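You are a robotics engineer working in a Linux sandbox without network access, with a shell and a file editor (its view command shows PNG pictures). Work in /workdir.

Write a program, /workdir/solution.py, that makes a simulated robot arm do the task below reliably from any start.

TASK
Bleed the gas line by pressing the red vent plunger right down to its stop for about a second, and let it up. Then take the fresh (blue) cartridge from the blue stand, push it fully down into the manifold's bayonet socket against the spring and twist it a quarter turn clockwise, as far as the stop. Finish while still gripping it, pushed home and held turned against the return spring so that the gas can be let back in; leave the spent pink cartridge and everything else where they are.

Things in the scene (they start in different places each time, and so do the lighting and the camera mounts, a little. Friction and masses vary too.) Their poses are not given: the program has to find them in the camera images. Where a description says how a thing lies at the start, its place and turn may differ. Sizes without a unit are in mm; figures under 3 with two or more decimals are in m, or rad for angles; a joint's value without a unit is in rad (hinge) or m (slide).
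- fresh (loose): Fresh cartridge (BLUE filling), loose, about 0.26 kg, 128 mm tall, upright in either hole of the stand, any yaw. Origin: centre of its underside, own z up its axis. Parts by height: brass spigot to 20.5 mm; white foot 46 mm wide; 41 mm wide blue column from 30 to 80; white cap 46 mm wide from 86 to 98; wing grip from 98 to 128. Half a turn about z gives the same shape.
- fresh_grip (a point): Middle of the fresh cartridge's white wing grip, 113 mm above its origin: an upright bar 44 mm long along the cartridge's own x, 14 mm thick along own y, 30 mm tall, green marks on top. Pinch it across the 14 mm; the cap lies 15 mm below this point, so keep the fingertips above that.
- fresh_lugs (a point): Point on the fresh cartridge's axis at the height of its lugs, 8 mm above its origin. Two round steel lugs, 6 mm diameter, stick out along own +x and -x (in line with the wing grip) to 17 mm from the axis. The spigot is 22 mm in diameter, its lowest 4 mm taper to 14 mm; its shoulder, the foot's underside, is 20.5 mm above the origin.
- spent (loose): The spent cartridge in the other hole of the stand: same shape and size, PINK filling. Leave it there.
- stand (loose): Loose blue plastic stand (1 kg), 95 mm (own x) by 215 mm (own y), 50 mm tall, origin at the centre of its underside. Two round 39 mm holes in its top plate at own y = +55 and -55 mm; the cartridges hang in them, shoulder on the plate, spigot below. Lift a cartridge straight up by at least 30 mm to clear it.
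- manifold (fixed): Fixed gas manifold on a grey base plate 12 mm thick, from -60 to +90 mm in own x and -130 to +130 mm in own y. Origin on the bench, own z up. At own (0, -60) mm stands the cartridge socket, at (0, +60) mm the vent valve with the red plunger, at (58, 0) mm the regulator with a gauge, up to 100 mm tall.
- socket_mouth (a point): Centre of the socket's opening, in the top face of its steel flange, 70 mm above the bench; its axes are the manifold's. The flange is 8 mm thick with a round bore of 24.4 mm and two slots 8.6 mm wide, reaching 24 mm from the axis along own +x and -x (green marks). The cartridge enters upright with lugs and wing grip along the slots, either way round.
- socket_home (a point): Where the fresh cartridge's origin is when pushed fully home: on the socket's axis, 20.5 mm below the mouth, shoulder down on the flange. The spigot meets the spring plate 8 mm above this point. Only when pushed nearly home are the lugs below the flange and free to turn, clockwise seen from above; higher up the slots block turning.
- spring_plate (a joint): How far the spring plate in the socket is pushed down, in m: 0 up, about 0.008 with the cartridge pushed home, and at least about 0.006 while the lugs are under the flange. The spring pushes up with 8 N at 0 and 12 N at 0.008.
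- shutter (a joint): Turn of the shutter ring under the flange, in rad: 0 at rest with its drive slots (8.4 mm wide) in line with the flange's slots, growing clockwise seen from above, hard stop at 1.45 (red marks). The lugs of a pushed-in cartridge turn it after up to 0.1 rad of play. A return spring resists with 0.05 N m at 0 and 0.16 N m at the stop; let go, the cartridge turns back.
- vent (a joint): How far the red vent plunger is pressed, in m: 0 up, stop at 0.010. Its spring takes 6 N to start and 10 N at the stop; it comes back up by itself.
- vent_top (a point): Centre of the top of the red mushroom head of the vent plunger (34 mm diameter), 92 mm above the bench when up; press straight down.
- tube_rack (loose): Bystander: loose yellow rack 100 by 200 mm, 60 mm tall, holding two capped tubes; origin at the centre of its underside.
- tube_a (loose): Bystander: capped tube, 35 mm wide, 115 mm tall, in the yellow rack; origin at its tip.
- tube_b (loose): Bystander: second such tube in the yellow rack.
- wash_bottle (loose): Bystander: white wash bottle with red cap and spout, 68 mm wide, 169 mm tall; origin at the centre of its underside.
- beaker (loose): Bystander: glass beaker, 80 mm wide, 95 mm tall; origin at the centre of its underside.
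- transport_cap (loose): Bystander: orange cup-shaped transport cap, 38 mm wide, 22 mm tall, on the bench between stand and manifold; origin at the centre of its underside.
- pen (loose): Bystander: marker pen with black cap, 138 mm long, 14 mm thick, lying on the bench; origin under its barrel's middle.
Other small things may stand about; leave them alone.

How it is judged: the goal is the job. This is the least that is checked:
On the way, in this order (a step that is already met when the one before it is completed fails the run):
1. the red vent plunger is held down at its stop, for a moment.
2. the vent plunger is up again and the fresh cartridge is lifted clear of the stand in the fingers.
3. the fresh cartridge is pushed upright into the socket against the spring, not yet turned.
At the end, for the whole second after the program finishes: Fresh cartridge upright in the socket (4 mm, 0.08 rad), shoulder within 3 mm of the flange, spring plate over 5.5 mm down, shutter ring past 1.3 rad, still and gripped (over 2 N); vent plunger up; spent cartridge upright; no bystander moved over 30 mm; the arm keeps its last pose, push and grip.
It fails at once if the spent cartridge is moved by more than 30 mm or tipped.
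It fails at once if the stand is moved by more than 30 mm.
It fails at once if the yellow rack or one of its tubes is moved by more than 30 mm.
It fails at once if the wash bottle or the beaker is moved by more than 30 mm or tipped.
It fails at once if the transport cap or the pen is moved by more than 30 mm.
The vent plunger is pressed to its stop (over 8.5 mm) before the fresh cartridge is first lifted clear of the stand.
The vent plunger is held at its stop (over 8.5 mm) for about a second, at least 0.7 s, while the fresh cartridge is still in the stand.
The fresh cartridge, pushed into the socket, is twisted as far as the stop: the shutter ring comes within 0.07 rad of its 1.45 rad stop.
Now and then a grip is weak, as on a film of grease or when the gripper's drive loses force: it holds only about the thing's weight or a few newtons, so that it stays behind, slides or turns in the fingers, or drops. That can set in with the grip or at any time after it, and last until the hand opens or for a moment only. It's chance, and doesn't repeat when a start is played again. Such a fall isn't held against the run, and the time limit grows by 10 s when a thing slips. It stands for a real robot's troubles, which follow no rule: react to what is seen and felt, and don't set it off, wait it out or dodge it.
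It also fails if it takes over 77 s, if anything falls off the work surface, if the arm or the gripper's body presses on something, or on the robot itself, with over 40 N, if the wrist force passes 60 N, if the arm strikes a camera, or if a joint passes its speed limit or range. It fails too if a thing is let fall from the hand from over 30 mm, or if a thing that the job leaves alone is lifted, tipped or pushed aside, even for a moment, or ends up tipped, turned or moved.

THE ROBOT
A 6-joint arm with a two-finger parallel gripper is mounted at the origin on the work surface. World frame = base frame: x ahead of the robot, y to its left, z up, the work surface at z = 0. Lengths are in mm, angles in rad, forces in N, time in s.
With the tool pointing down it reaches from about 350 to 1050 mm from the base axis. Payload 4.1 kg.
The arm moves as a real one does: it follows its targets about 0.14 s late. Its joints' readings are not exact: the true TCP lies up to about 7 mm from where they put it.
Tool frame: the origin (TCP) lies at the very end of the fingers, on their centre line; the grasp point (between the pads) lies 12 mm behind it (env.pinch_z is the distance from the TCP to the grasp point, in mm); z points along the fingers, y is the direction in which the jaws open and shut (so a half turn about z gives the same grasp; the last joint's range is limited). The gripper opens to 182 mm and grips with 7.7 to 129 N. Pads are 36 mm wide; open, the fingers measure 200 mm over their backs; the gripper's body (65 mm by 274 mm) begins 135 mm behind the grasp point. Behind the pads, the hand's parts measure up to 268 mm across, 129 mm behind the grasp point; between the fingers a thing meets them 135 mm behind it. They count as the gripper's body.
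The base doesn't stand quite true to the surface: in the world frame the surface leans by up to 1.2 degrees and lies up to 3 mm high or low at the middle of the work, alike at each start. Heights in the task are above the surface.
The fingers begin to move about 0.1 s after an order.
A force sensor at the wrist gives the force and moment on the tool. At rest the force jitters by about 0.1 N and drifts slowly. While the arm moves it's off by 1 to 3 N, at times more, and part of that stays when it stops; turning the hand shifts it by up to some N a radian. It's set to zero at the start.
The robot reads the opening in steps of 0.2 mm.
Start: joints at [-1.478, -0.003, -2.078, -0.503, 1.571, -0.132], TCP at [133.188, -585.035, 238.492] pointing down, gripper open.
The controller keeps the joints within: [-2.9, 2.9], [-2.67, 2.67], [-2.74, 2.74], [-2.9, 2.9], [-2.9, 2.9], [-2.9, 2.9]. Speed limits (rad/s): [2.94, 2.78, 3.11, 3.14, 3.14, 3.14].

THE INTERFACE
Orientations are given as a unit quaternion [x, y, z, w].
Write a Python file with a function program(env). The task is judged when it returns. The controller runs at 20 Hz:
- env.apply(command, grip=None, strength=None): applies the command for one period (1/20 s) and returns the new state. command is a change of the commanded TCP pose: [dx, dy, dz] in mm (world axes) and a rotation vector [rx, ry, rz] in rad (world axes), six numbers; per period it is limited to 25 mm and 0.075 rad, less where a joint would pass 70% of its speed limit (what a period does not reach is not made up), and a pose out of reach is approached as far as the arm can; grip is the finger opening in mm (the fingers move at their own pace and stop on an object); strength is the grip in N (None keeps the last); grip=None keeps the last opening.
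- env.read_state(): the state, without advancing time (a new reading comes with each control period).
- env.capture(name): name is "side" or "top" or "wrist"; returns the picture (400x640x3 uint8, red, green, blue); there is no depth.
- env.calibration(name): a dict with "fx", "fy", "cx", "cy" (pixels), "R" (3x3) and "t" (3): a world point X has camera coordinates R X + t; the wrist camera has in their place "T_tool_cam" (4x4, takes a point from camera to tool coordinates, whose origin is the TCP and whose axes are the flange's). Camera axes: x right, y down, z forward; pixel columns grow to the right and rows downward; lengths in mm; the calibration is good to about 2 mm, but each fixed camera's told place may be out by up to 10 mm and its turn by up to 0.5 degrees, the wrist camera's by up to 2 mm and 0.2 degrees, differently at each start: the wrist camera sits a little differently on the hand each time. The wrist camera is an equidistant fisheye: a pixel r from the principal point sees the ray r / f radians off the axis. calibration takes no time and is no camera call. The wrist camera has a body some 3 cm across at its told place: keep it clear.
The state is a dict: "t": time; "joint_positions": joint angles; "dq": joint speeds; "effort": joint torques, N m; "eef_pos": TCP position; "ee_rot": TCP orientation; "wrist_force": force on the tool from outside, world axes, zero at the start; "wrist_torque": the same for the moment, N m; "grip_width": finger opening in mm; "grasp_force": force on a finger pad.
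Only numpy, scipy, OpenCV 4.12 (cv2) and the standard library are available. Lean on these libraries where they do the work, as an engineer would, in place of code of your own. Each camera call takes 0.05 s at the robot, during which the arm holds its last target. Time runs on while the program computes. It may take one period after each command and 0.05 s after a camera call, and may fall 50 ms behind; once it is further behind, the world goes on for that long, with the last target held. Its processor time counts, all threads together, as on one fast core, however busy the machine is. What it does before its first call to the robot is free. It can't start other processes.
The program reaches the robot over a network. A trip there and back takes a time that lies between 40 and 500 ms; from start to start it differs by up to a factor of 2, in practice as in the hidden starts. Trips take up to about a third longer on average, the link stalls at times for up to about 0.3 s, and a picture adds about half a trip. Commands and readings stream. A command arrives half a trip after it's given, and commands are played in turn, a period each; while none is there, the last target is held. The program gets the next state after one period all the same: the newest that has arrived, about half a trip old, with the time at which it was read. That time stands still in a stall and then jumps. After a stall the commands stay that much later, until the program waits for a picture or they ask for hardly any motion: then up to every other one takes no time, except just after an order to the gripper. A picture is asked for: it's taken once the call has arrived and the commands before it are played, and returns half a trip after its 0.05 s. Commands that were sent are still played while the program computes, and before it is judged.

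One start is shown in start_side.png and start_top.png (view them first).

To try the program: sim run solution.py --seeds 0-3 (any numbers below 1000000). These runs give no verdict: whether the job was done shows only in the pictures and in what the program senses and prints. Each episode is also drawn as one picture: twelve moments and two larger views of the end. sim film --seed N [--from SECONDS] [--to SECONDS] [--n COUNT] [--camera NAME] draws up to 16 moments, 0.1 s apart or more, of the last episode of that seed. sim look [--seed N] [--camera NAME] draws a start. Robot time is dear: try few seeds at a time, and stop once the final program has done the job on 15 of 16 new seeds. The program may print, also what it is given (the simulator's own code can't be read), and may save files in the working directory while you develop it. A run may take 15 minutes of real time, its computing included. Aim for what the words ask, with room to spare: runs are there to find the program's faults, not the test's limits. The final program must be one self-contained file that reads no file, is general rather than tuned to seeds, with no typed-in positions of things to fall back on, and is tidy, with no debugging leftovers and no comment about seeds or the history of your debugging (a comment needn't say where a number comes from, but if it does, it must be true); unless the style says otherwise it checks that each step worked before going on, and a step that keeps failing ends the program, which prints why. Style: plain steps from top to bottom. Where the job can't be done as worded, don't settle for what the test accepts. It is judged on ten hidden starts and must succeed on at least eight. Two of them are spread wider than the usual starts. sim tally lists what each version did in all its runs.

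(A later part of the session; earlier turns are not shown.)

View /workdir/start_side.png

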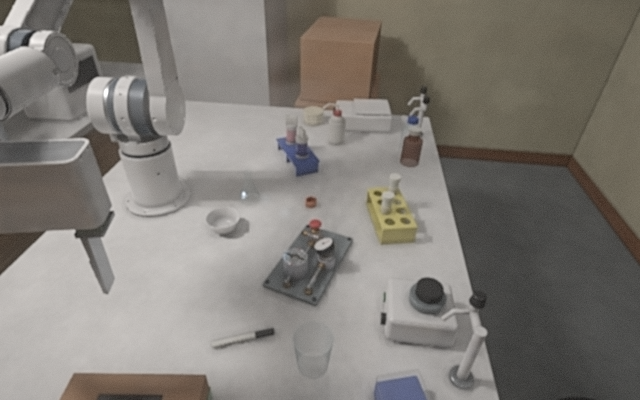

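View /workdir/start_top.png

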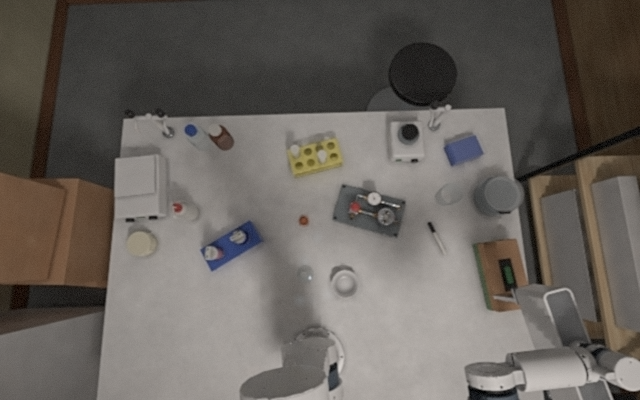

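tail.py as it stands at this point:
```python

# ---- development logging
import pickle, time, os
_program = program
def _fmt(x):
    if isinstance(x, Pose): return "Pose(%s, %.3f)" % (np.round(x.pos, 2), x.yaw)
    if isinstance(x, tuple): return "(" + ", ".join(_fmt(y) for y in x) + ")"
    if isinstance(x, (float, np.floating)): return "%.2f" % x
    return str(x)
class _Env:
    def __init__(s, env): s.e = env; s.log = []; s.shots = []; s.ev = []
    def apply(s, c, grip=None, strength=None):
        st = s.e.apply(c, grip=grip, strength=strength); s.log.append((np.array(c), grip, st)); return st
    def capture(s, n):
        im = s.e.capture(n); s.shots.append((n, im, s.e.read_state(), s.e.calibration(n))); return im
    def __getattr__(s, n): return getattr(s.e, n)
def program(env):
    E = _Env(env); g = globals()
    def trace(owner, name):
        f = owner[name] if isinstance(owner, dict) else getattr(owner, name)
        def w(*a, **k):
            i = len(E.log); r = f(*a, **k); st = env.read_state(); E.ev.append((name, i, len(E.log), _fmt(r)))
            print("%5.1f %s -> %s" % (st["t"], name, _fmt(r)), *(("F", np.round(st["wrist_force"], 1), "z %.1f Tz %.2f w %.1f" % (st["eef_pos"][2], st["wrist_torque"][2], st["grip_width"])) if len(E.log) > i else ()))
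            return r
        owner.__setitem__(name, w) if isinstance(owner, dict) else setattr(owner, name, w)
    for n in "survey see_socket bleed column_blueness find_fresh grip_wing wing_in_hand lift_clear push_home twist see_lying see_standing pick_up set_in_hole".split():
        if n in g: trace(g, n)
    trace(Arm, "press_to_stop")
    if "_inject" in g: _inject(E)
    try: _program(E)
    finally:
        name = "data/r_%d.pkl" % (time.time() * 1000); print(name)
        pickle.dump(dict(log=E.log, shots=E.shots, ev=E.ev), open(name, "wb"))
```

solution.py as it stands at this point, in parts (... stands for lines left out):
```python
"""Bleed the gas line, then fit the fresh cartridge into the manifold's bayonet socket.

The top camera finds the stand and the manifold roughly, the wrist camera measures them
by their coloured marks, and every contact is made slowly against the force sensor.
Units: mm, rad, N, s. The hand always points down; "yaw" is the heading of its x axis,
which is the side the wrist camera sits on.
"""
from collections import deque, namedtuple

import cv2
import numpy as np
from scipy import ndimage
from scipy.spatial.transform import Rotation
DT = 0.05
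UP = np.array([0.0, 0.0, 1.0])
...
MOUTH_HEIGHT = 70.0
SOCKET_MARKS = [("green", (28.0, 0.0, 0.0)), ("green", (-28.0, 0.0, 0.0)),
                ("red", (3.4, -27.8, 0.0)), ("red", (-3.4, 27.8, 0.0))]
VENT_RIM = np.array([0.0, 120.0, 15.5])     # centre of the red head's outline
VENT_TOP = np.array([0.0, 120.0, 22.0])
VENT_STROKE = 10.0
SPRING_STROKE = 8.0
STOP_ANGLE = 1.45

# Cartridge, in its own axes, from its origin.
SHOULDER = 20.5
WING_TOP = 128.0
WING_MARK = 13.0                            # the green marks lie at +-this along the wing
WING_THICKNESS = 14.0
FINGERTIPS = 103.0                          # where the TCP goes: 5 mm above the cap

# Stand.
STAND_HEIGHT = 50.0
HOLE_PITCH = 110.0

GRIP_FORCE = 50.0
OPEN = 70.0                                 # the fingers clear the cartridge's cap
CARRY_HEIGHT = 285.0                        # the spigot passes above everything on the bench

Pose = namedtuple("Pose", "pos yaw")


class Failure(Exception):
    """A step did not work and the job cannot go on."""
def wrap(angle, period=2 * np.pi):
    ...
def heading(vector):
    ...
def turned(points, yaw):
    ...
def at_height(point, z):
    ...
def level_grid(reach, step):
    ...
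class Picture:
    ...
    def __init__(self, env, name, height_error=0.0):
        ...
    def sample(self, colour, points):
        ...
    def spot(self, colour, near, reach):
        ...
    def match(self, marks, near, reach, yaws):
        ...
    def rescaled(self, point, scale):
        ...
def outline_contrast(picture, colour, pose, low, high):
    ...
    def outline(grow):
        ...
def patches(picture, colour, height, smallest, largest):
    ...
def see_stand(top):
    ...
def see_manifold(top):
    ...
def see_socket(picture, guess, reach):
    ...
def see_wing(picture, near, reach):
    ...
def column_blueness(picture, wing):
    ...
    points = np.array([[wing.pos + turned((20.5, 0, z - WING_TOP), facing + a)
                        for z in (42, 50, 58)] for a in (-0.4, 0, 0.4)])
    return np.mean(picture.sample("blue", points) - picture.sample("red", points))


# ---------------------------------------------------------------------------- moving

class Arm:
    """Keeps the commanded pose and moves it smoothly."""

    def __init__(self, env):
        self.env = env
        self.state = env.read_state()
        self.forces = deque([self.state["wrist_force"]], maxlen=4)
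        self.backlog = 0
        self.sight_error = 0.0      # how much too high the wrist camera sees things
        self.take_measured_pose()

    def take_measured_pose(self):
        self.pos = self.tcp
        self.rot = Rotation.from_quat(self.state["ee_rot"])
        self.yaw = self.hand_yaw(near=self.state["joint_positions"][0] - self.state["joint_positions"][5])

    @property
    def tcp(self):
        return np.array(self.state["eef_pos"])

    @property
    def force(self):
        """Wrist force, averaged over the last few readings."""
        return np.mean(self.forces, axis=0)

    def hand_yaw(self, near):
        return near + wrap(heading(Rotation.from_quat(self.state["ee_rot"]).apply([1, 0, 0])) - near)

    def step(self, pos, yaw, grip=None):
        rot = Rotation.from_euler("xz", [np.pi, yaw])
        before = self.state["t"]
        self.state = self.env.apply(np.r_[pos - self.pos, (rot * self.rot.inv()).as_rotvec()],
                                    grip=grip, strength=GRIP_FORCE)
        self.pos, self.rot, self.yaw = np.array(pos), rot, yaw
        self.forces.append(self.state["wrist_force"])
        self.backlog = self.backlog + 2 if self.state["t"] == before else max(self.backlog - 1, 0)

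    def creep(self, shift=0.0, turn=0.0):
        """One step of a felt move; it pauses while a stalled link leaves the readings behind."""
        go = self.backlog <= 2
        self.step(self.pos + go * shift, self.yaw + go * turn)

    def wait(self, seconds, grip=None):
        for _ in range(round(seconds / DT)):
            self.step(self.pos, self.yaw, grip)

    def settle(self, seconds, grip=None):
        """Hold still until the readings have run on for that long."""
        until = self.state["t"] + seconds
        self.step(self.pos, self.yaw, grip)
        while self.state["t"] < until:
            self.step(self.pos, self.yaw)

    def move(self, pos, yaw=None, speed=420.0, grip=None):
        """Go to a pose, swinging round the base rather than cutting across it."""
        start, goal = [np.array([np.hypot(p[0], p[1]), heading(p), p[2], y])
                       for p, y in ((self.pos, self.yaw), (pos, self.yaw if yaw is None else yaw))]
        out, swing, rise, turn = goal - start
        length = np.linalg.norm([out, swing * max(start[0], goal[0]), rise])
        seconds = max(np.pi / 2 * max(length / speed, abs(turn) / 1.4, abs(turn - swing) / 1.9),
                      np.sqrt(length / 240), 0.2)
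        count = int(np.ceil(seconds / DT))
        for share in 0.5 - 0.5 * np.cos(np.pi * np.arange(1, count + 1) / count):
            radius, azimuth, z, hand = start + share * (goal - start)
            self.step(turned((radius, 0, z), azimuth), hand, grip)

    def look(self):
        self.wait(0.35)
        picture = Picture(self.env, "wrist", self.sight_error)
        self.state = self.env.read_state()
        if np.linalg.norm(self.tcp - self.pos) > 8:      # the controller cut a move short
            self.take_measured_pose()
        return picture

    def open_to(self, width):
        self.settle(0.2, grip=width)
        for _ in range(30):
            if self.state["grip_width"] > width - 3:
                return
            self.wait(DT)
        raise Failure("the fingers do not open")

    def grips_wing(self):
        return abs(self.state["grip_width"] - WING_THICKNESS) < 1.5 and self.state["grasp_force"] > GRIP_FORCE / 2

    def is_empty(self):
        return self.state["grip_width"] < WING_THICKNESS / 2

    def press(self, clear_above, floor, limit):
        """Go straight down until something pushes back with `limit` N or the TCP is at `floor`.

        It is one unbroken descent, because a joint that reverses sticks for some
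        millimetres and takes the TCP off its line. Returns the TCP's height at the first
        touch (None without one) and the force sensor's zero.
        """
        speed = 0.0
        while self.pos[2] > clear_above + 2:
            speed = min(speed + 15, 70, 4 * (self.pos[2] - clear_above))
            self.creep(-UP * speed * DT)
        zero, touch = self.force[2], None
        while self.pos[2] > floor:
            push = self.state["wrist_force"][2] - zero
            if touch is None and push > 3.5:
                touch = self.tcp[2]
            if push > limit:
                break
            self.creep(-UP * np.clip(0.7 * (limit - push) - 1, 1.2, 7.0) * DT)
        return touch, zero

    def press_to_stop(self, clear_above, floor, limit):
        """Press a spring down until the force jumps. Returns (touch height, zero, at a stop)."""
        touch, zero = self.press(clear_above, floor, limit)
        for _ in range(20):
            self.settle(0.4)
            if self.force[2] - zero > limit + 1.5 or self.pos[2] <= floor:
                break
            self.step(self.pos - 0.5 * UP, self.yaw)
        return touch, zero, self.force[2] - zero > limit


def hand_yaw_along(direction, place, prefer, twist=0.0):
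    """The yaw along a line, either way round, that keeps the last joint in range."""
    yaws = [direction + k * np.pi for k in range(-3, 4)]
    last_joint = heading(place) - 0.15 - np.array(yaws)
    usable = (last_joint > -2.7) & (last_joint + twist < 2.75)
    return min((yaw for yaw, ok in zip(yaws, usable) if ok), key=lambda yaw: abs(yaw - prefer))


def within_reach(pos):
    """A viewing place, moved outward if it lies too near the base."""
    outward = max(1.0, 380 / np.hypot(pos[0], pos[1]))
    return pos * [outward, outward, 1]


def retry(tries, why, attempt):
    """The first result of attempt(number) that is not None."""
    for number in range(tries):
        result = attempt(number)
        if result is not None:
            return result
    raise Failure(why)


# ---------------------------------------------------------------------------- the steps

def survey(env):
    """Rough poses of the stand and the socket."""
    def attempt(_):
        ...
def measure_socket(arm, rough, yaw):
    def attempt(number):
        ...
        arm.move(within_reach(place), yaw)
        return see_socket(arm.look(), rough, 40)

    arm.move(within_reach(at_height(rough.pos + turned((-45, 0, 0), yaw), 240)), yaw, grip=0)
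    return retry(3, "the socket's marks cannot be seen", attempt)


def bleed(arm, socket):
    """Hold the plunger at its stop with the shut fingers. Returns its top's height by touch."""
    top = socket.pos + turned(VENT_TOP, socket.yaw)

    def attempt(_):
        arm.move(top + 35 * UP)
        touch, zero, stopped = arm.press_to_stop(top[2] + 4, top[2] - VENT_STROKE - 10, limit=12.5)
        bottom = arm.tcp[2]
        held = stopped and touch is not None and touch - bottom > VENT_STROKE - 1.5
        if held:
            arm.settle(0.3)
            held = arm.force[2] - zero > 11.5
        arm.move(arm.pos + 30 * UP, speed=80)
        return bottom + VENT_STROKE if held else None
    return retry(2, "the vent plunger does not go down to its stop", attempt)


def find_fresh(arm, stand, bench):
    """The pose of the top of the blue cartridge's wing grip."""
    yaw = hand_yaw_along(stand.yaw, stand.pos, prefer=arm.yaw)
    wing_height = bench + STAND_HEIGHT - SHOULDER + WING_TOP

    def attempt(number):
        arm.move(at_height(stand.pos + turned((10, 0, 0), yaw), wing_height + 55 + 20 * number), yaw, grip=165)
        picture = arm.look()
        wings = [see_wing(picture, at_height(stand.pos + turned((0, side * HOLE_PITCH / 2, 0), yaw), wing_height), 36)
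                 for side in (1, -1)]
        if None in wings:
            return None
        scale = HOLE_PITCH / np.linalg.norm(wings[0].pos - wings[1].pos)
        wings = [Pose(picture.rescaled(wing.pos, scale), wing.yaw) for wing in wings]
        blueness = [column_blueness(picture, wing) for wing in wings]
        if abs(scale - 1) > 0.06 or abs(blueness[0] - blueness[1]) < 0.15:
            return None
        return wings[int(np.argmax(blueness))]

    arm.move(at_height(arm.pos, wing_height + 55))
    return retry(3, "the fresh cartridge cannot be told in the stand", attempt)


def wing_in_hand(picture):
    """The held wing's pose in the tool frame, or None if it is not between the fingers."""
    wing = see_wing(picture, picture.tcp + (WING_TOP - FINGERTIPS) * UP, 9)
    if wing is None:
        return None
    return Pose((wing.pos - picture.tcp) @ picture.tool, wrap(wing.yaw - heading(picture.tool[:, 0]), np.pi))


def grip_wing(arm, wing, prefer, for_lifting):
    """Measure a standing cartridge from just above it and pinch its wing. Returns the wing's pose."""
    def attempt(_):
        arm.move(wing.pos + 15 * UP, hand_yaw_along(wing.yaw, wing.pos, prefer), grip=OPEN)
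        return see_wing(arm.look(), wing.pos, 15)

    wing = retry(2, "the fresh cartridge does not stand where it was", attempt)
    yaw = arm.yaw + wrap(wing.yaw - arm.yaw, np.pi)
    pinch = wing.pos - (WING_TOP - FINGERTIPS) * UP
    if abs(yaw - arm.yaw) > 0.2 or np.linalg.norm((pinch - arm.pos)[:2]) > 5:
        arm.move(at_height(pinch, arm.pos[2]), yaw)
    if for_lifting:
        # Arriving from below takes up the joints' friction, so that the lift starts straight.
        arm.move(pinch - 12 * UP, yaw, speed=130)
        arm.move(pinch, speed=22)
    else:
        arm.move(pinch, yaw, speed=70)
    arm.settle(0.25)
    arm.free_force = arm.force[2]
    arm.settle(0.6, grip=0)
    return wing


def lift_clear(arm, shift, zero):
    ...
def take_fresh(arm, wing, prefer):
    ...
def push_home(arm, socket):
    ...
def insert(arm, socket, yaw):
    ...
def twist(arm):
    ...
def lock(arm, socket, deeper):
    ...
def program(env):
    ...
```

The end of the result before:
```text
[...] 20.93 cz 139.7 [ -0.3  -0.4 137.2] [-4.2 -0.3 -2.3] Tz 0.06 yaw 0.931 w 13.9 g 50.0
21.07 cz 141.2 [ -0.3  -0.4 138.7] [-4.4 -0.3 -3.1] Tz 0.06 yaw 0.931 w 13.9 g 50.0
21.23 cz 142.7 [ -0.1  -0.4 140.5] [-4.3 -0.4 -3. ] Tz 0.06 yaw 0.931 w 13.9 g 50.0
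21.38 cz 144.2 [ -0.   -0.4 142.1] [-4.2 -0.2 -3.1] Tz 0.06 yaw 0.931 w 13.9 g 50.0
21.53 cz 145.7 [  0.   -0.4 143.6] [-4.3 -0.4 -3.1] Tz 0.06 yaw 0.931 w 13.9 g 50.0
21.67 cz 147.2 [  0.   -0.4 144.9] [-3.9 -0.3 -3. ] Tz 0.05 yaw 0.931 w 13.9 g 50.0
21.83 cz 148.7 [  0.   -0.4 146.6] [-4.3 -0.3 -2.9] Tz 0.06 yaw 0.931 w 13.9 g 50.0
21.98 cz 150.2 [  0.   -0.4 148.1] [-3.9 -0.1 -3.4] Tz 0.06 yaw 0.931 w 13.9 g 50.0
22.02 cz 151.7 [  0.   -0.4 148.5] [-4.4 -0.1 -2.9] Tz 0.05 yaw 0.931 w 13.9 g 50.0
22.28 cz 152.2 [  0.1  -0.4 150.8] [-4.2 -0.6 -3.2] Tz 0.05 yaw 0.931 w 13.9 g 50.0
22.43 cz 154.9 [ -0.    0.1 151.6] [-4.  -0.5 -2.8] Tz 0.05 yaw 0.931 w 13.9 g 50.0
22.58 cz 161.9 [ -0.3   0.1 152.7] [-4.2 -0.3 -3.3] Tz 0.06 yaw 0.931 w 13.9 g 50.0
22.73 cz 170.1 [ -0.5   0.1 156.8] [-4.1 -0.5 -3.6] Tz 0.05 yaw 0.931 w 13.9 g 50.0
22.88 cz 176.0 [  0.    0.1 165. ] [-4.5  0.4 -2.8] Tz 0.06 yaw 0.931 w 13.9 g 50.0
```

```bash
cd /workdir; cat > lean.py <<'E'
import solution as S,pickle,glob,numpy as np,re,cv2
from scipy import ndimage
from scipy.optimize import least_squares
np.set_printoptions(precision=2,suppress=True,linewidth=200)
class Fake:
    def __init__(s,im,st,cal): s.a=im,st,cal
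    def capture(s,n): return s.a[0]
    def read_state(s): return s.a[1]
    def calibration(s,n): return s.a[2]
def measure(im,st,cal,stand):
    P=S.Picture(Fake(im,st,cal),'wrist')
    r,g,b=cv2.split(cv2.GaussianBlur(im.astype(np.float32),(0,0),.6)); P.maps['b']=(b-(r+g)/2)
    P.maps['lum']=r
    W=[S.see_wing(P,S.at_height(stand.pos+S.turned((0,s*55,0),stand.yaw),160),36) for s in(1,-1)]
    k=110/np.linalg.norm(W[0].pos-W[1].pos); W=[P.rescaled(w.pos,k) for w in W]
    mid=(W[0]+W[1])/2; yaw=S.heading(W[0]-W[1])-np.pi/2; c=mid-107.5*S.UP
    s=np.arange(-8,8.01,.2); off=[]
    for n,d,h,ts in (((1,0),(0,1),47.5,np.r_[-95:-85:2,-20:21:2,85:96:2]),((-1,0),(0,1),47.5,np.r_[-95:-85:2,-20:21:2,85:96:2]),((0,1),(1,0),107.5,np.r_[-42:43:2]),((0,-1),(1,0),107.5,np.r_[-42:43:2])):
        n=np.r_[n,0];d=np.r_[d,0]
        pts=c+S.turned((h+s)[None,:,None]*n+ts[:,None,None]*d,yaw)
        pr=P.sample('b',pts); gr=-ndimage.gaussian_filter1d(pr,3,axis=1,order=1); pos=s[gr.argmax(1)]
        off.append(np.median(pos))
    off=np.array(off); d=S.turned(((off[0]-off[1])/2,(off[2]-off[3])/2,0),yaw)
    nrm=-d[:2]/107.5   # normal's xy in world
    return np.degrees(nrm),S.heading(P.tool[:,0]),S.heading(c),(off[0]+off[1],off[2]+off[3]),(P.eye-c)@P.tool
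rows=[];T=[]
for f in sorted(glob.glob('data/r_*')):
    D=pickle.load(open(f,'rb')); sh=D['shots']
    stand,sock=S.survey(Fake(*sh[0][1:])); r=measure(*sh[2][1:],stand); rows.append(r); print(r[0],np.array(r[1:3]),np.array(r[3]),r[4])
    e=[e for e in D['ev'] if e[0]=='press_to_stop'][0]; T.append(D['log'][e[2]-1][2]['eef_pos'])
print()
for f in sorted(glob.glob('data/p2*')):
    D=pickle.load(open(f,'rb')); stand,sock=S.survey(Fake(D['top'],None,D['cal_top']))
    for sh in D['shots'][5:]:
        r=measure(sh[1],sh[2],D['cal'],stand); print(r[0],np.array(r[1:3]),np.array(r[3]),r[4])
R2=lambda a:np.array([[np.cos(a),-np.sin(a)],[np.sin(a),np.cos(a)]])
for cols in ((0,),(0,1),(0,1,2)):
    A=np.vstack([np.hstack([[np.eye(2),R2(r[1]),R2(r[2])][c] for c in cols]) for r in rows]); y=np.concatenate([r[0] for r in rows])
    x=np.linalg.lstsq(A,y,rcond=None)[0]; print(x,(A@x-y).std())
T=np.array(T)
for A in (np.c_[np.ones(len(T)),T[:,:2]],np.c_[np.ones(len(T)),T[:,:2],np.hypot(*T[:,:2].T)]):
    x=np.linalg.lstsq(A,T[:,2],rcond=None)[0]; print(-np.degrees(x[1:]),(A@x-T[:,2]).std())
E
python3 lean.py
```

```text
[-0.91  0.05] [-0.    0.26] [-1. -1.] [  74.93   -4.48 -401.25]
[-0.53  0.45] [-0.85 -0.21] [-1.  -1.2] [  83.84  -19.46 -409.98]
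[-1.09 -0.15] [1.19 0.54] [-0.8 -1.2] [  88.52  -23.31 -400.01]
[-0.59  0.34] [-1.2  -0.44] [-0.4 -1.2] [  78.82  -18.   -407.84]
[-0.98  0.01] [-0.73  0.33] [-0.8 -1.6] [  79.07   -4.17 -403.24]
[-0.58  0.09] [-0.14 -0.24] [-1.  -1.6] [  75.33  -12.69 -405.  ]
[-0.36  0.18] [-0.9  -0.54] [-1. -1.] [  64.66   -7.32 -413.2 ]
[-0.63  0.15] [-0.67  0.26] [-0.6 -0.6] [  75.56   -3.91 -402.08]
[-0.63  0.13] [ 0.21 -0.4 ] [-0.6 -1. ] [  83.08  -15.83 -413.25]
[-0.41  0.4 ] [-0.16 -0.54] [-0.6 -0.8] [  70.11  -17.9  -411.91]
[-1.18 -0.34] [1.57 0.54] [-0.6 -0.8] [  82.57   -1.88 -400.41]
[-0.5   0.23] [ 0.31 -0.41] [-0.7 -1. ] [  81.56  -13.25 -409.38]

[-0.69 -0.05] [0.   0.26] [-1. -1.] [ -21.65   -7.43 -417.28]
[-0.75 -0.11] [-0.    0.27] [-1.2 -1.2] [  18.21  -60.63 -376.62]
[-0.8   0.16] [0.   0.26] [-1.  -0.6] [  69.09   47.88 -378.72]
[-0.48  0.22] [-0.85 -0.21] [-1.4 -1.2] [ -16.72  -20.6  -419.8 ]
[-1.39 -0.43] [-0.85 -0.21] [-1. -5.] [  24.59  -74.34 -379.59]
[-0.5   0.34] [-0.85 -0.21] [-1.4 -1. ] [  74.82   33.66 -381.53]
[-1.04 -0.03] [1.2  0.54] [-1.3 -0.8] [  -7.5   -24.59 -417.05]
[-1.02 -0.13] [1.2  0.54] [-1.4 -1. ] [  31.77  -78.86 -375.48]
[-1.16 -0.21] [1.2  0.54] [-0.7 -0.6] [  81.68   30.59 -377.04]
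[-0.7   0.13] 0.23847676463766984
[-0.66 -0.08 -0.11  0.27] 0.19035549847139493
[-0.39 -0.48 -0.08  0.1  -0.33  0.55] 0.10436017040735995
[-0.59 -0.46] 0.13460889373861723
[-0.17 -0.46 -0.35] 0.03156855403068873
```

```bash
cd /workdir; python3 - <<'E'
s=open('solution.py').read()
def rep(a,b):
    global s
    assert s.count(a)==1,a
    s=s.replace(a,b)
def between(a,b,new):
    global s
    i=s.index(a); j=s.index(b,i) if b else len(s)
    s=s[:i]+new+s[j:]
rep('''GRIP_FORCE = 50.0
''','''# The bench's normal as the joints' readings give it, calibrated with the wrist camera:
# one part is fixed in the world (x, y), the other turns with the arm (outward, leftward).
BASE_LEAN = np.radians([-0.4, -0.47, 0.0])
ARM_LEAN = np.radians([-0.33, 0.53, 0.0])

GRIP_FORCE = 50.0
''')
rep("The hand always points down;","The hand is kept square to the bench;")
rep('''"yaw" is the heading of its x axis,
which is the side''','''"yaw" is the heading of its
x axis, which is the side''')
between("class Arm:","def hand_yaw_along",'''class Arm:
    """Keeps the commanded pose, moves it smoothly and feels for contact."""

    def __init__(self, env):
        self.env = env
        self.state = env.read_state()
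        self.vertical_forces = deque([0.0], maxlen=4)
        self.force_zero = 0.0
        self.sight_error = 0.0      # how much too high the wrist camera sees things
        self.backlog = 0            # periods to pause so that a stalled link catches up
        self.yaw = self.state["joint_positions"][0] - self.state["joint_positions"][5]
        self.adopt_measured_pose()

    def adopt_measured_pose(self):
        self.pos, self.yaw = self.tcp, self.measured_yaw
        self.rot = Rotation.from_quat(self.state["ee_rot"])

    @property
    def tcp(self):
        return np.array(self.state["eef_pos"])

    @property
    def measured_yaw(self):
        return self.yaw + wrap(heading(Rotation.from_quat(self.state["ee_rot"]).apply([1, 0, 0])) - self.yaw)

    @property
    def push(self):
        """The upward force on the hand since the last tare."""
        return self.vertical_forces[-1] - self.force_zero

    def tare(self):
        self.force_zero = np.mean(self.vertical_forces)

    def grips_wing(self):
        return abs(self.state["grip_width"] - WING_THICKNESS) < 1.5 and self.state["grasp_force"] > GRIP_FORCE / 2

    def is_empty(self):
        return self.state["grip_width"] < WING_THICKNESS / 2

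    def step(self, pos, yaw, grip=None):
        lean = BASE_LEAN + turned(ARM_LEAN, heading(pos))
        rot = Rotation.from_rotvec(np.cross(UP, lean)) * Rotation.from_euler("xz", [np.pi, yaw])
        before = self.state["t"]
        self.state = self.env.apply(np.r_[pos - self.pos, (rot * self.rot.inv()).as_rotvec()],
                                    grip=grip, strength=GRIP_FORCE)
        self.pos, self.rot, self.yaw = np.array(pos), rot, yaw
        self.vertical_forces.append(self.state["wrist_force"][2])
        self.backlog = self.backlog + 2 if self.state["t"] == before else max(self.backlog - 1, 0)

    def creep(self, velocity=0.0, spin=0.0):
        """One period of a move made by feel. It pauses while the readings are stale."""
        seconds = DT if self.backlog <= 2 else 0.0
        self.step(self.pos + seconds * velocity, self.yaw + seconds * spin)

    def hold(self, seconds, grip=None):
        """Keep the pose until the readings have run on for that long."""
        until = self.state["t"] + seconds
        while self.state["t"] < until:
            self.step(self.pos, self.yaw, grip)

    def move(self, pos, yaw=None, speed=450.0, grip=None):
        """Go to a pose, swinging round the base rather than cutting across it."""
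        start, goal = [np.array([np.hypot(p[0], p[1]), heading(p), p[2], y])
                       for p, y in ((self.pos, self.yaw), (pos, self.yaw if yaw is None else yaw))]
        out, swing, rise, turn = goal - start
        length = np.linalg.norm([out, swing * max(start[0], goal[0]), rise])
        seconds = max(np.pi / 2 * max(length / speed, abs(turn) / 1.4, abs(turn - swing) / 1.9),
                      np.sqrt(length / 240), 0.2)
        count = int(np.ceil(seconds / DT))
        for share in 0.5 - 0.5 * np.cos(np.pi * np.arange(1, count + 1) / count):
            radius, azimuth, z, hand = start + share * (goal - start)
            self.step(turned((radius, 0, z), azimuth), hand, grip)

    def come_to_rest(self):
        self.hold(0.25)
        for _ in range(30):
            if np.abs(self.state["dq"]).max() < 0.015:
                break
            self.step(self.pos, self.yaw)

    def look(self):
        self.come_to_rest()
        picture = Picture(self.env, "wrist", self.sight_error)
        self.state = self.env.read_state()
        if np.linalg.norm(self.tcp - self.pos) > 12:     # the controller cut a move short
            self.adopt_measured_pose()
        return picture

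    def open_to(self, width):
        for _ in range(40):
            self.step(self.pos, self.yaw, grip=width)
            if self.state["grip_width"] > width - 2:
                return
        raise Failure("the fingers do not open")

    def pinch(self):
        self.come_to_rest()
        self.tare()
        for _ in range(25):
            self.step(self.pos, self.yaw, grip=0)
            if self.grips_wing():
                break

    def descend(self, z):
        """Go down to a height and arrive still creeping, ready to press.

        A joint that stops or reverses sticks for some millimetres and takes the TCP off
        its line, so a contact is always made at the end of one unbroken descent.
        """
        speed = 0.0
        while self.pos[2] > z:
            speed = min(speed + 15, 70, 7 + 4 * (self.pos[2] - z))
            self.creep(-speed * UP)
        self.tare()

    def press(self, limit, floor):
        """Go down, ever slower as the force nears `limit`. Returns the height of the first touch."""
        touch = None
        while self.push < limit and self.pos[2] > floor:
            self.creep(-np.clip(0.7 * (limit - self.push) - 1, 1.2, 7.0) * UP)
            if touch is None and self.push > 3.5:
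                touch = self.tcp[2]
        return touch

    def meets_stop(self, limit):
        """After a press: whether the force runs on past the limit, as it does on something hard."""
        for _ in range(8):
            self.hold(0.4)
            if self.push > limit + 1.5:
                return True
            self.step(self.pos - 0.4 * UP, self.yaw)
        return False

    def let_up(self, ceiling, speed):
        """Rise until a spring no longer pushes on the hand. Returns the height reached."""
        while self.push > 3.5 and self.tcp[2] < ceiling and self.pos[2] < ceiling + 12:
            self.creep(speed * UP)
        return self.tcp[2]


''')
between("def bleed(","def find_fresh",'''def bleed(arm, socket):
    """Hold the plunger at its stop with the shut fingers. Returns its top's height by touch."""
    top = socket.pos + turned(VENT_TOP, socket.yaw)

    def attempt(_):
        arm.move(top + 35 * UP)
        arm.descend(top[2] + 4)
        touch = arm.press(VENT_PUSH, floor=top[2] - VENT_STROKE - 10)
        if touch is None or not arm.meets_stop(VENT_PUSH):
            return None
        arm.hold(0.2)           # with the waits on either side, about a second at the stop
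        bottom = arm.tcp[2]
        released = arm.let_up(bottom + VENT_STROKE + 2, speed=25)
        return bottom + VENT_STROKE if min(touch, released) - bottom > VENT_STROKE - 1.5 else None
    return retry(2, "the vent plunger does not go down to its stop and come up again", attempt)


''')
rep("CARRY_HEIGHT = 285.0 ","VENT_PUSH = 12.5                            # a little more than each spring takes at its stop\nSOCKET_PUSH = 16.5\nCARRY_HEIGHT = 285.0 ")
between("def grip_wing(",None,'''def grip_wing(arm, wing, prefer):
    """Measure the cartridge from just above it and pinch its wing. Returns the wing's pose."""
    def attempt(_):
        arm.move(wing.pos + 15 * UP, hand_yaw_along(wing.yaw, wing.pos, prefer), grip=OPEN)
        return see_wing(arm.look(), wing.pos, 15)

    wing = retry(2, "the fresh cartridge is not standing in its hole any more", attempt)
    yaw = arm.yaw + wrap(wing.yaw - arm.yaw, np.pi)
    pinch = wing.pos - (WING_TOP - FINGERTIPS) * UP
    if abs(yaw - arm.yaw) > 0.2 or np.linalg.norm((pinch - arm.pos)[:2]) > 5:
        arm.move(at_height(pinch, arm.pos[2]), yaw)
    # Arriving from below takes up the joints' friction, so that the lift starts straight.
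    arm.move(pinch - 12 * UP, yaw, speed=130)
    arm.move(pinch, speed=22)
    arm.pinch()
    return wing


def lift_clear(arm, shift):
    """Lift the cartridge out of its hole. False if a lug hooks under the stand's plate."""
    start = arm.pos[2]
    while arm.pos[2] < start + 16:
        if arm.push < -7:
            return False
        arm.creep(10 * (UP + (shift / 3 if arm.pos[2] < start + 3 else 0)))
    arm.move(arm.pos + 24 * UP, speed=60)
    return True


def take_fresh(arm, wing, prefer):
    """Take the cartridge out of the stand, gripping afresh if it hooks or slips.

    Returns the wing's pose in the hand.
    """
    hole = None
    nudges = deque([0.0, 2.0, -2.0])
    for _ in range(4):
        wing = grip_wing(arm, wing, prefer)
        hole = wing.pos if hole is None else hole
        pinch_height, along = arm.pos[2], turned((1, 0, 0), arm.yaw)
        gripped = wing_in_hand(arm.look())
        if not (gripped and arm.grips_wing()):
            print("The grip is not sound; gripping again.")
        elif not lift_clear(arm, along * (along @ (hole - wing.pos) + nudges[0])):
            print("A lug hooked under the stand's plate; gripping again.")
            nudges.rotate(-1)
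            arm.press(10, floor=pinch_height)
        else:
            lifted = wing_in_hand(arm.look())
            if lifted and arm.grips_wing() and np.linalg.norm(lifted.pos - gripped.pos) < 0.7:
                return lifted
            print("The cartridge slipped in the fingers; gripping again.")
            if not arm.is_empty():
                arm.descend(pinch_height + 28)
                arm.press(10, floor=pinch_height)
        arm.come_to_rest()
        arm.open_to(OPEN)
        arm.move(at_height(arm.pos, wing.pos[2] + 15))
    raise Failure("the fresh cartridge cannot be lifted out of the stand")


def push_home(arm, home):
    """Push the cartridge down to a stop. Returns how far below `home` the TCP has come."""
    arm.press(SOCKET_PUSH, floor=home - 14)
    if not arm.meets_stop(SOCKET_PUSH):
        raise Failure("the cartridge meets no stop in the socket")
    return home - arm.tcp[2]


def insert(arm, socket, yaw, lifted):
    """Carry the cartridge over, line it up and push it home.

    Returns how far it sits from its proper place in the fingers, or None if it fell.
    """
    home = socket.pos[2] - SHOULDER + FINGERTIPS
    view = within_reach(at_height(socket.pos + turned((-48, 0, 0), yaw), home + SHOULDER + 40))
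    arm.move(at_height(arm.pos, CARRY_HEIGHT))
    arm.move(at_height(view, CARRY_HEIGHT), yaw)
    for _ in range(3):
        arm.move(view, yaw)
        picture = arm.look()
        if arm.is_empty():
            return None
        seen, held = see_socket(picture, socket, 9), wing_in_hand(picture)
        if not (seen and held):
            continue
        # The camera looks past the wing at a slant, so a wing that has slid down seems shifted.
        eye = (picture.eye - picture.tcp) @ picture.tool
        wing = eye + (held.pos - eye) * (lifted.pos[0] - eye[0]) / (held.pos[0] - eye[0])
        slid = max(wing[2] - lifted.pos[2], 0.0)
        spigot = picture.tool @ (wing + (0, 0, WING_TOP))
        yaw += wrap(seen.yaw - held.yaw - yaw, np.pi)
        arm.move(at_height(seen.pos - spigot, view[2] + slid), yaw)
        arm.descend(home + slid + SHOULDER + 2)
        deeper = push_home(arm, home)
        if deeper + slid > -4.5:
            return abs(deeper)
        print("The cartridge caught on the flange; lining it up again.")
        arm.move(at_height(arm.pos, view[2] + slid), speed=60)
    raise Failure("the cartridge cannot be lined up with the socket")


def twist(arm):
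    """Turn clockwise until the torque jumps. True if that was at the shutter's stop."""
    start = arm.yaw
    zero = arm.state["wrist_torque"][2]
    running = deque([0.0], maxlen=8)
    while start - arm.yaw < STOP_ANGLE + 0.3 and arm.grips_wing():
        torque = arm.state["wrist_torque"][2] - zero
        near_stop = start - arm.yaw > STOP_ANGLE
        if not near_stop:
            running.append(torque)
        if torque > (np.mean(running) + 0.3 if near_stop else 0.9):
            arm.hold(0.3)
            return start - arm.measured_yaw > STOP_ANGLE
        if arm.push > 36:       # the shoulder is riding up on the flange
            arm.creep(6 * UP)
        else:
            arm.creep(spin=-0.12 if near_stop else -0.6)
    return False


def held_home(arm):
    """Restore the push after the twist, and check that the cartridge has not slipped."""
    height = arm.tcp[2]
    arm.press(SOCKET_PUSH - 1.5, floor=height - 4)
    held = wing_in_hand(arm.look())
    return bool(held) and abs(held.yaw) < 0.06 and arm.grips_wing() and arm.push > SOCKET_PUSH - 4


def grip_again(arm, entry, rest):
    """Turn back, let the spring up and pinch anew. The fingers stay close to keep it upright."""
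    arm.move(entry.pos, entry.yaw)
    arm.come_to_rest()
    arm.let_up(arm.tcp[2] + SPRING_STROKE + 2, speed=10)
    arm.open_to(WING_THICKNESS + 8)
    arm.move(at_height(entry.pos, rest + 14), speed=60)
    arm.move(at_height(entry.pos, rest), speed=25)
    arm.pinch()
    arm.force_zero -= CARTRIDGE_WEIGHT


def lock(arm, socket, misplaced):
    """Twist to the stop and stay there; after a slip, grip and push afresh first."""
    home = socket.pos[2] - SHOULDER + FINGERTIPS
    for _ in range(3):
        entry = Pose(arm.pos, arm.yaw)
        if misplaced < 3 and twist(arm) and held_home(arm):
            return
        print("The cartridge is not held soundly; gripping again.")
        grip_again(arm, entry, rest=home + SPRING_STROKE)
        misplaced = abs(push_home(arm, home))
    raise Failure("the cartridge cannot be held turned to the stop")


def program(env):
    arm = Arm(env)
    try:
        # 1. Find the stand and the manifold.
        stand, socket = survey(env)
        yaw = hand_yaw_along(socket.yaw, socket.pos, prefer=heading(socket.pos), twist=STOP_ANGLE + 0.2)
        socket = measure_socket(arm, socket, yaw)

        # 2. Bleed the line. The touch also corrects the heights that the camera gives.
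        mouth_height = bleed(arm, socket) - VENT_TOP[2]
        arm.sight_error = socket.pos[2] - mouth_height
        socket = Pose(at_height(socket.pos, mouth_height), socket.yaw)

        # 3. Take the blue cartridge and push it into the socket.
        wing = find_fresh(arm, stand, bench=mouth_height - MOUTH_HEIGHT)
        for _ in range(2):
            lifted = take_fresh(arm, wing, prefer=yaw)
            misplaced = insert(arm, socket, yaw, lifted)
            if misplaced is not None:
                break
            print("The cartridge fell out of the fingers; looking for it in the stand.")
        else:
            raise Failure("the cartridge keeps falling out of the fingers")

        # 4. Twist it to the stop and keep holding it.
        lock(arm, socket, misplaced)
        print("Done: the fresh cartridge is held pushed home and turned to the stop.")
    except Failure as why:
        print(f"Stopped: {why}.")
''')
rep("FINGERTIPS = 103.0","CARTRIDGE_WEIGHT = 2.5\nFINGERTIPS = 103.0")
open('solution.py','w').write(s)
t=open('tail.py').read()
t=t.replace('trace(Arm, "press_to_stop")','trace(Arm, "press"); trace(Arm, "let_up")').replace("column_blueness find","held_home find")
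open('tail.py','w').write(t)
E
cat solution.py tail.py > dev.py; time sim run dev.py --seeds 0,4,7,12 | grep -v -e drawn
```

```text
seed 0: ran (42.98 s, 0.11 s of it while the program computed)
  peaks (forces smoothed over 0.04 s; joint_speed as a share of its limit): {'wrist_N': 32.81, 'joint_speed': 0.58}
  printed:
      0.3 survey -> (Pose([ 463.23 -207.76   50.  ], 1.936), Pose([428.64  46.87  70.  ], -0.367))
      4.9 see_socket -> Pose([425.66  41.14  74.83], -0.340)
     12.3 press -> 95.87 F [-14.8  -2.1  14.4] z 85.8 Tz 0.06 w 0.5
     13.9 let_up -> 96.28 F [-6.4 -2.1 -0.3] z 96.3 Tz 0.04 w 0.5
     13.9 bleed -> 95.80 F [-6.4 -2.1 -0.3] z 96.3 Tz 0.04 w 0.5
     16.8 find_fresh -> Pose([ 508.69 -192.44  159.41], 1.048) F [-1.1  0.1 -0.5] z 216.9 Tz 0.00 w 165.0
     22.5 grip_wing -> Pose([ 510.29 -193.1   159.41], 1.047) F [ -7.1 -10.4  -2.9] z 135.0 Tz 0.11 w 13.9
     23.0 wing_in_hand -> Pose([  0.19   0.62 -24.99], 0.012)
     25.6 lift_clear -> True F [ -7.  -10.4  -3.5] z 167.5 Tz 0.11 w 13.9
     26.3 wing_in_hand -> Pose([  0.15   0.62 -24.99], 0.011)
     30.1 see_socket -> Pose([425.19  40.1   74.14], -0.339)
     30.1 wing_in_hand -> Pose([  0.25   0.63 -25.  ], 0.003)
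     36.6 press -> 164.22 F [-9.5 -1.3 13.9] z 156.3 Tz 0.04 w 13.9
     37.1 push_home -> 0.01 F [-10.3  -1.2  18. ] z 156.3 Tz 0.05 w 13.9
     41.1 twist -> True F [-6.   0.1 30.4] z 156.2 Tz 0.94 w 13.9
     41.1 press -> None
     41.6 wing_in_hand -> Pose([  0.13   0.63 -25.02], 0.013)
     41.6 held_home -> True F [-5.9  0.1 30.1] z 156.2 Tz 0.95 w 13.9
    Done: the fresh cartridge is held pushed home and turned to the stop.
    data/r_1799225526576.pkl
seed 4: ran (45.95 s, 0.12 s of it while the program computed)
  peaks (forces smoothed over 0.04 s; joint_speed as a share of its limit): {'wrist_N': 48.19, 'joint_speed': 0.27}
  printed:
      0.3 survey -> (Pose([ 565.73 -337.41   50.  ], 2.246), Pose([520.24 243.08  70.  ], -0.314))
      5.6 see_socket -> None
      6.5 see_socket -> Pose([531.89 243.53  76.69], -0.289)
     13.9 press -> 98.81 F [-4.8 -4.4 13.2] z 88.8 Tz 0.04 w 0.5
     15.5 let_up -> 99.10 F [ 2.9 -0.8 -0.5] z 99.1 Tz 0.03 w 0.5
     15.5 bleed -> 98.81 F [ 2.9 -0.8 -0.5] z 99.1 Tz 0.03 w 0.5
     19.3 find_fresh -> Pose([ 536.95 -384.89  158.87], 1.829) F [ 1.2 -0.8 -0.1] z 219.8 Tz 0.01 w 165.0
     22.9 grip_wing -> Pose([ 536.25 -384.9   158.87], 1.829) F [ 0.8  0.7 -2.9] z 134.5 Tz -0.01 w 13.9
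     23.4 wing_in_hand -> Pose([ -0.55   0.31 -25.01], 0.002)
     25.6 lift_clear -> True F [ 0.1 -0.2 -2.6] z 167.8 Tz -0.00 w 13.9
     26.1 wing_in_hand -> Pose([ -0.58   0.31 -25.01], 0.006)
     30.7 see_socket -> Pose([531.57 241.88  75.71], -0.291)
     30.7 wing_in_hand -> Pose([ -0.4    0.33 -25.01], 0.005)
     37.7 press -> 167.08 F [-0.1 -2.  14.5] z 159.2 Tz 0.04 w 13.9
     39.1 push_home -> 0.19 F [-4.3 -3.6 21.9] z 159.1 Tz 0.05 w 13.9
     44.1 twist -> True F [-7.6  3.5 25.4] z 159.1 Tz 0.90 w 13.9
     44.1 press -> None
     44.6 wing_in_hand -> Pose([ -0.56   0.09 -25.  ], 0.012)
     44.6 held_home -> True F [-7.6  3.5 25.3] z 159.1 Tz 0.91 w 13.9
    Done: the fresh cartridge is held pushed home and turned to the stop.
    data/r_1799225534951.pkl
seed 7: ran (40.04 s, 0.1 s of it while the program computed)
  peaks (forces smoothed over 0.04 s; joint_speed as a share of its limit): {'wrist_N': 22.75, 'joint_speed': 0.46}
  printed:
      0.2 survey -> (Pose([524.2  142.94  50.  ], 2.473), Pose([ 433.64 -344.29   70.  ], -0.209))
      3.0 see_socket -> Pose([ 436.44 -346.83   72.24], -0.190)
     11.0 press -> 92.98 F [-8.1  7.4 13.6] z 82.9 Tz 0.04 w 0.5
     12.8 let_up -> 93.29 F [-2.3  1.5 -0.5] z 93.3 Tz 0.02 w 0.5
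     12.8 bleed -> 92.84 F [-2.3  1.5 -0.5] z 93.3 Tz 0.02 w 0.5
     15.6 find_fresh -> Pose([498.9  100.74 162.28], 0.934) F [-1.4  1.   0.2] z 213.9 Tz 0.01 w 165.0
     20.4 grip_wing -> Pose([498.28 100.88 162.28], 0.935) F [-4.4 -0.6 -0.4] z 138.0 Tz 0.06 w 13.9
     20.8 wing_in_hand -> Pose([  1.43  -0.19 -24.99], 0.003)
     23.1 lift_clear -> True F [-4.5  0.3 -3.1] z 169.3 Tz 0.06 w 13.9
     23.7 wing_in_hand -> Pose([  1.35  -0.2  -24.99], 0.002)
     27.3 see_socket -> Pose([ 435.42 -347.14   69.59], -0.187)
     27.3 wing_in_hand -> Pose([  1.43  -0.29 -24.99], 0.004)
     34.0 press -> 162.45 F [-2.8  5.  13. ] z 154.5 Tz 0.03 w 13.9
     34.4 push_home -> -1.20 F [-3.4  6.  15.6] z 154.5 Tz 0.04 w 13.9
     38.3 twist -> True F [ 5.   6.3 13.8] z 154.7 Tz 0.76 w 13.9
     38.3 press -> None
     38.7 wing_in_hand -> Pose([  1.43  -0.27 -24.99], 0.002)
     38.7 held_home -> True F [ 5.   6.3 13.8] z 154.7 Tz 0.77 w 13.9
    Done: the fresh cartridge is held pushed home and turned to the stop.
    data/r_1799225512936.pkl
seed 12: ran (48.83 s, 0.13 s of it while the program computed)
  peaks (forces smoothed over 0.04 s; joint_speed as a share of its limit): {'wrist_N': 30.08, 'joint_speed': 0.36}
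  printed:
      0.2 survey -> (Pose([420.89 195.49  50.  ], 2.467), Pose([ 584.7  -303.57   70.  ], -0.262))
      3.4 see_socket -> Pose([ 590.38 -312.62   74.72], -0.224)
     10.9 press -> 94.51 F [-6.2  3.3 12.6] z 84.5 Tz -0.05 w 0.5
     12.6 let_up -> 94.72 F [ 0.5 -0.8  0.2] z 94.7 Tz -0.04 w 0.5
     12.6 bleed -> 94.47 F [ 0.5 -0.8  0.2] z 94.7 Tz -0.04 w 0.5
     15.5 find_fresh -> Pose([458.09 229.29 161.55], 0.001) F [ 0.5 -0.6  0.2] z 216.0 Tz -0.03 w 165.0
     19.3 grip_wing -> Pose([459.06 230.18 161.55], -0.001) F [ 1.6 -0.1 -2.3] z 137.2 Tz -0.04 w 13.9
     19.7 wing_in_hand -> Pose([ 6.100e-01 -1.000e-02 -2.499e+01], 0.003)
     21.9 lift_clear -> True F [ 1.6 -0.6 -2.3] z 172.3 Tz -0.05 w 13.9
     22.4 wing_in_hand -> Pose([ 6.300e-01 -1.000e-02 -2.499e+01], 0.003)
     26.3 see_socket -> Pose([ 589.24 -312.87   70.96], -0.223)
     26.3 wing_in_hand -> Pose([  0.72   0.05 -24.99], -0.006)
     34.2 press -> 162.36 F [-0.3  2.4 13.4] z 149.4 Tz -0.03 w 13.9
     35.5 push_home -> 5.57 F [-1.6  2.9 18.2] z 149.4 Tz -0.02 w 13.9
    The cartridge is not held soundly; gripping again.
     38.5 let_up -> 158.11 F [ 0.6 -3.2 -2.6] z 158.1 Tz -0.05 w 13.9
     42.6 press -> 163.85 F [-5.4  2.3 14.6] z 156.3 Tz -0.01 w 13.9
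     43.0 push_home -> -1.29 F [-8.1  4.  19.3] z 156.3 Tz 0.00 w 13.9
     47.0 twist -> True F [-1.3  8.6 20. ] z 156.3 Tz 0.91 w 13.9
     47.0 press -> None
     47.5 wing_in_hand -> Pose([  6.37  -0.2  -25.  ], 0.001)
     47.5 held_home -> True F [-1.2  8.6 20.1] z 156.3 Tz 0.91 w 13.9
    Done: the fresh cartridge is held pushed home and turned to the stop.
    data/r_1799225570810.pkl
4 run

real	3m50.503s
user	0m0.069s
sys	0m0.025s
```

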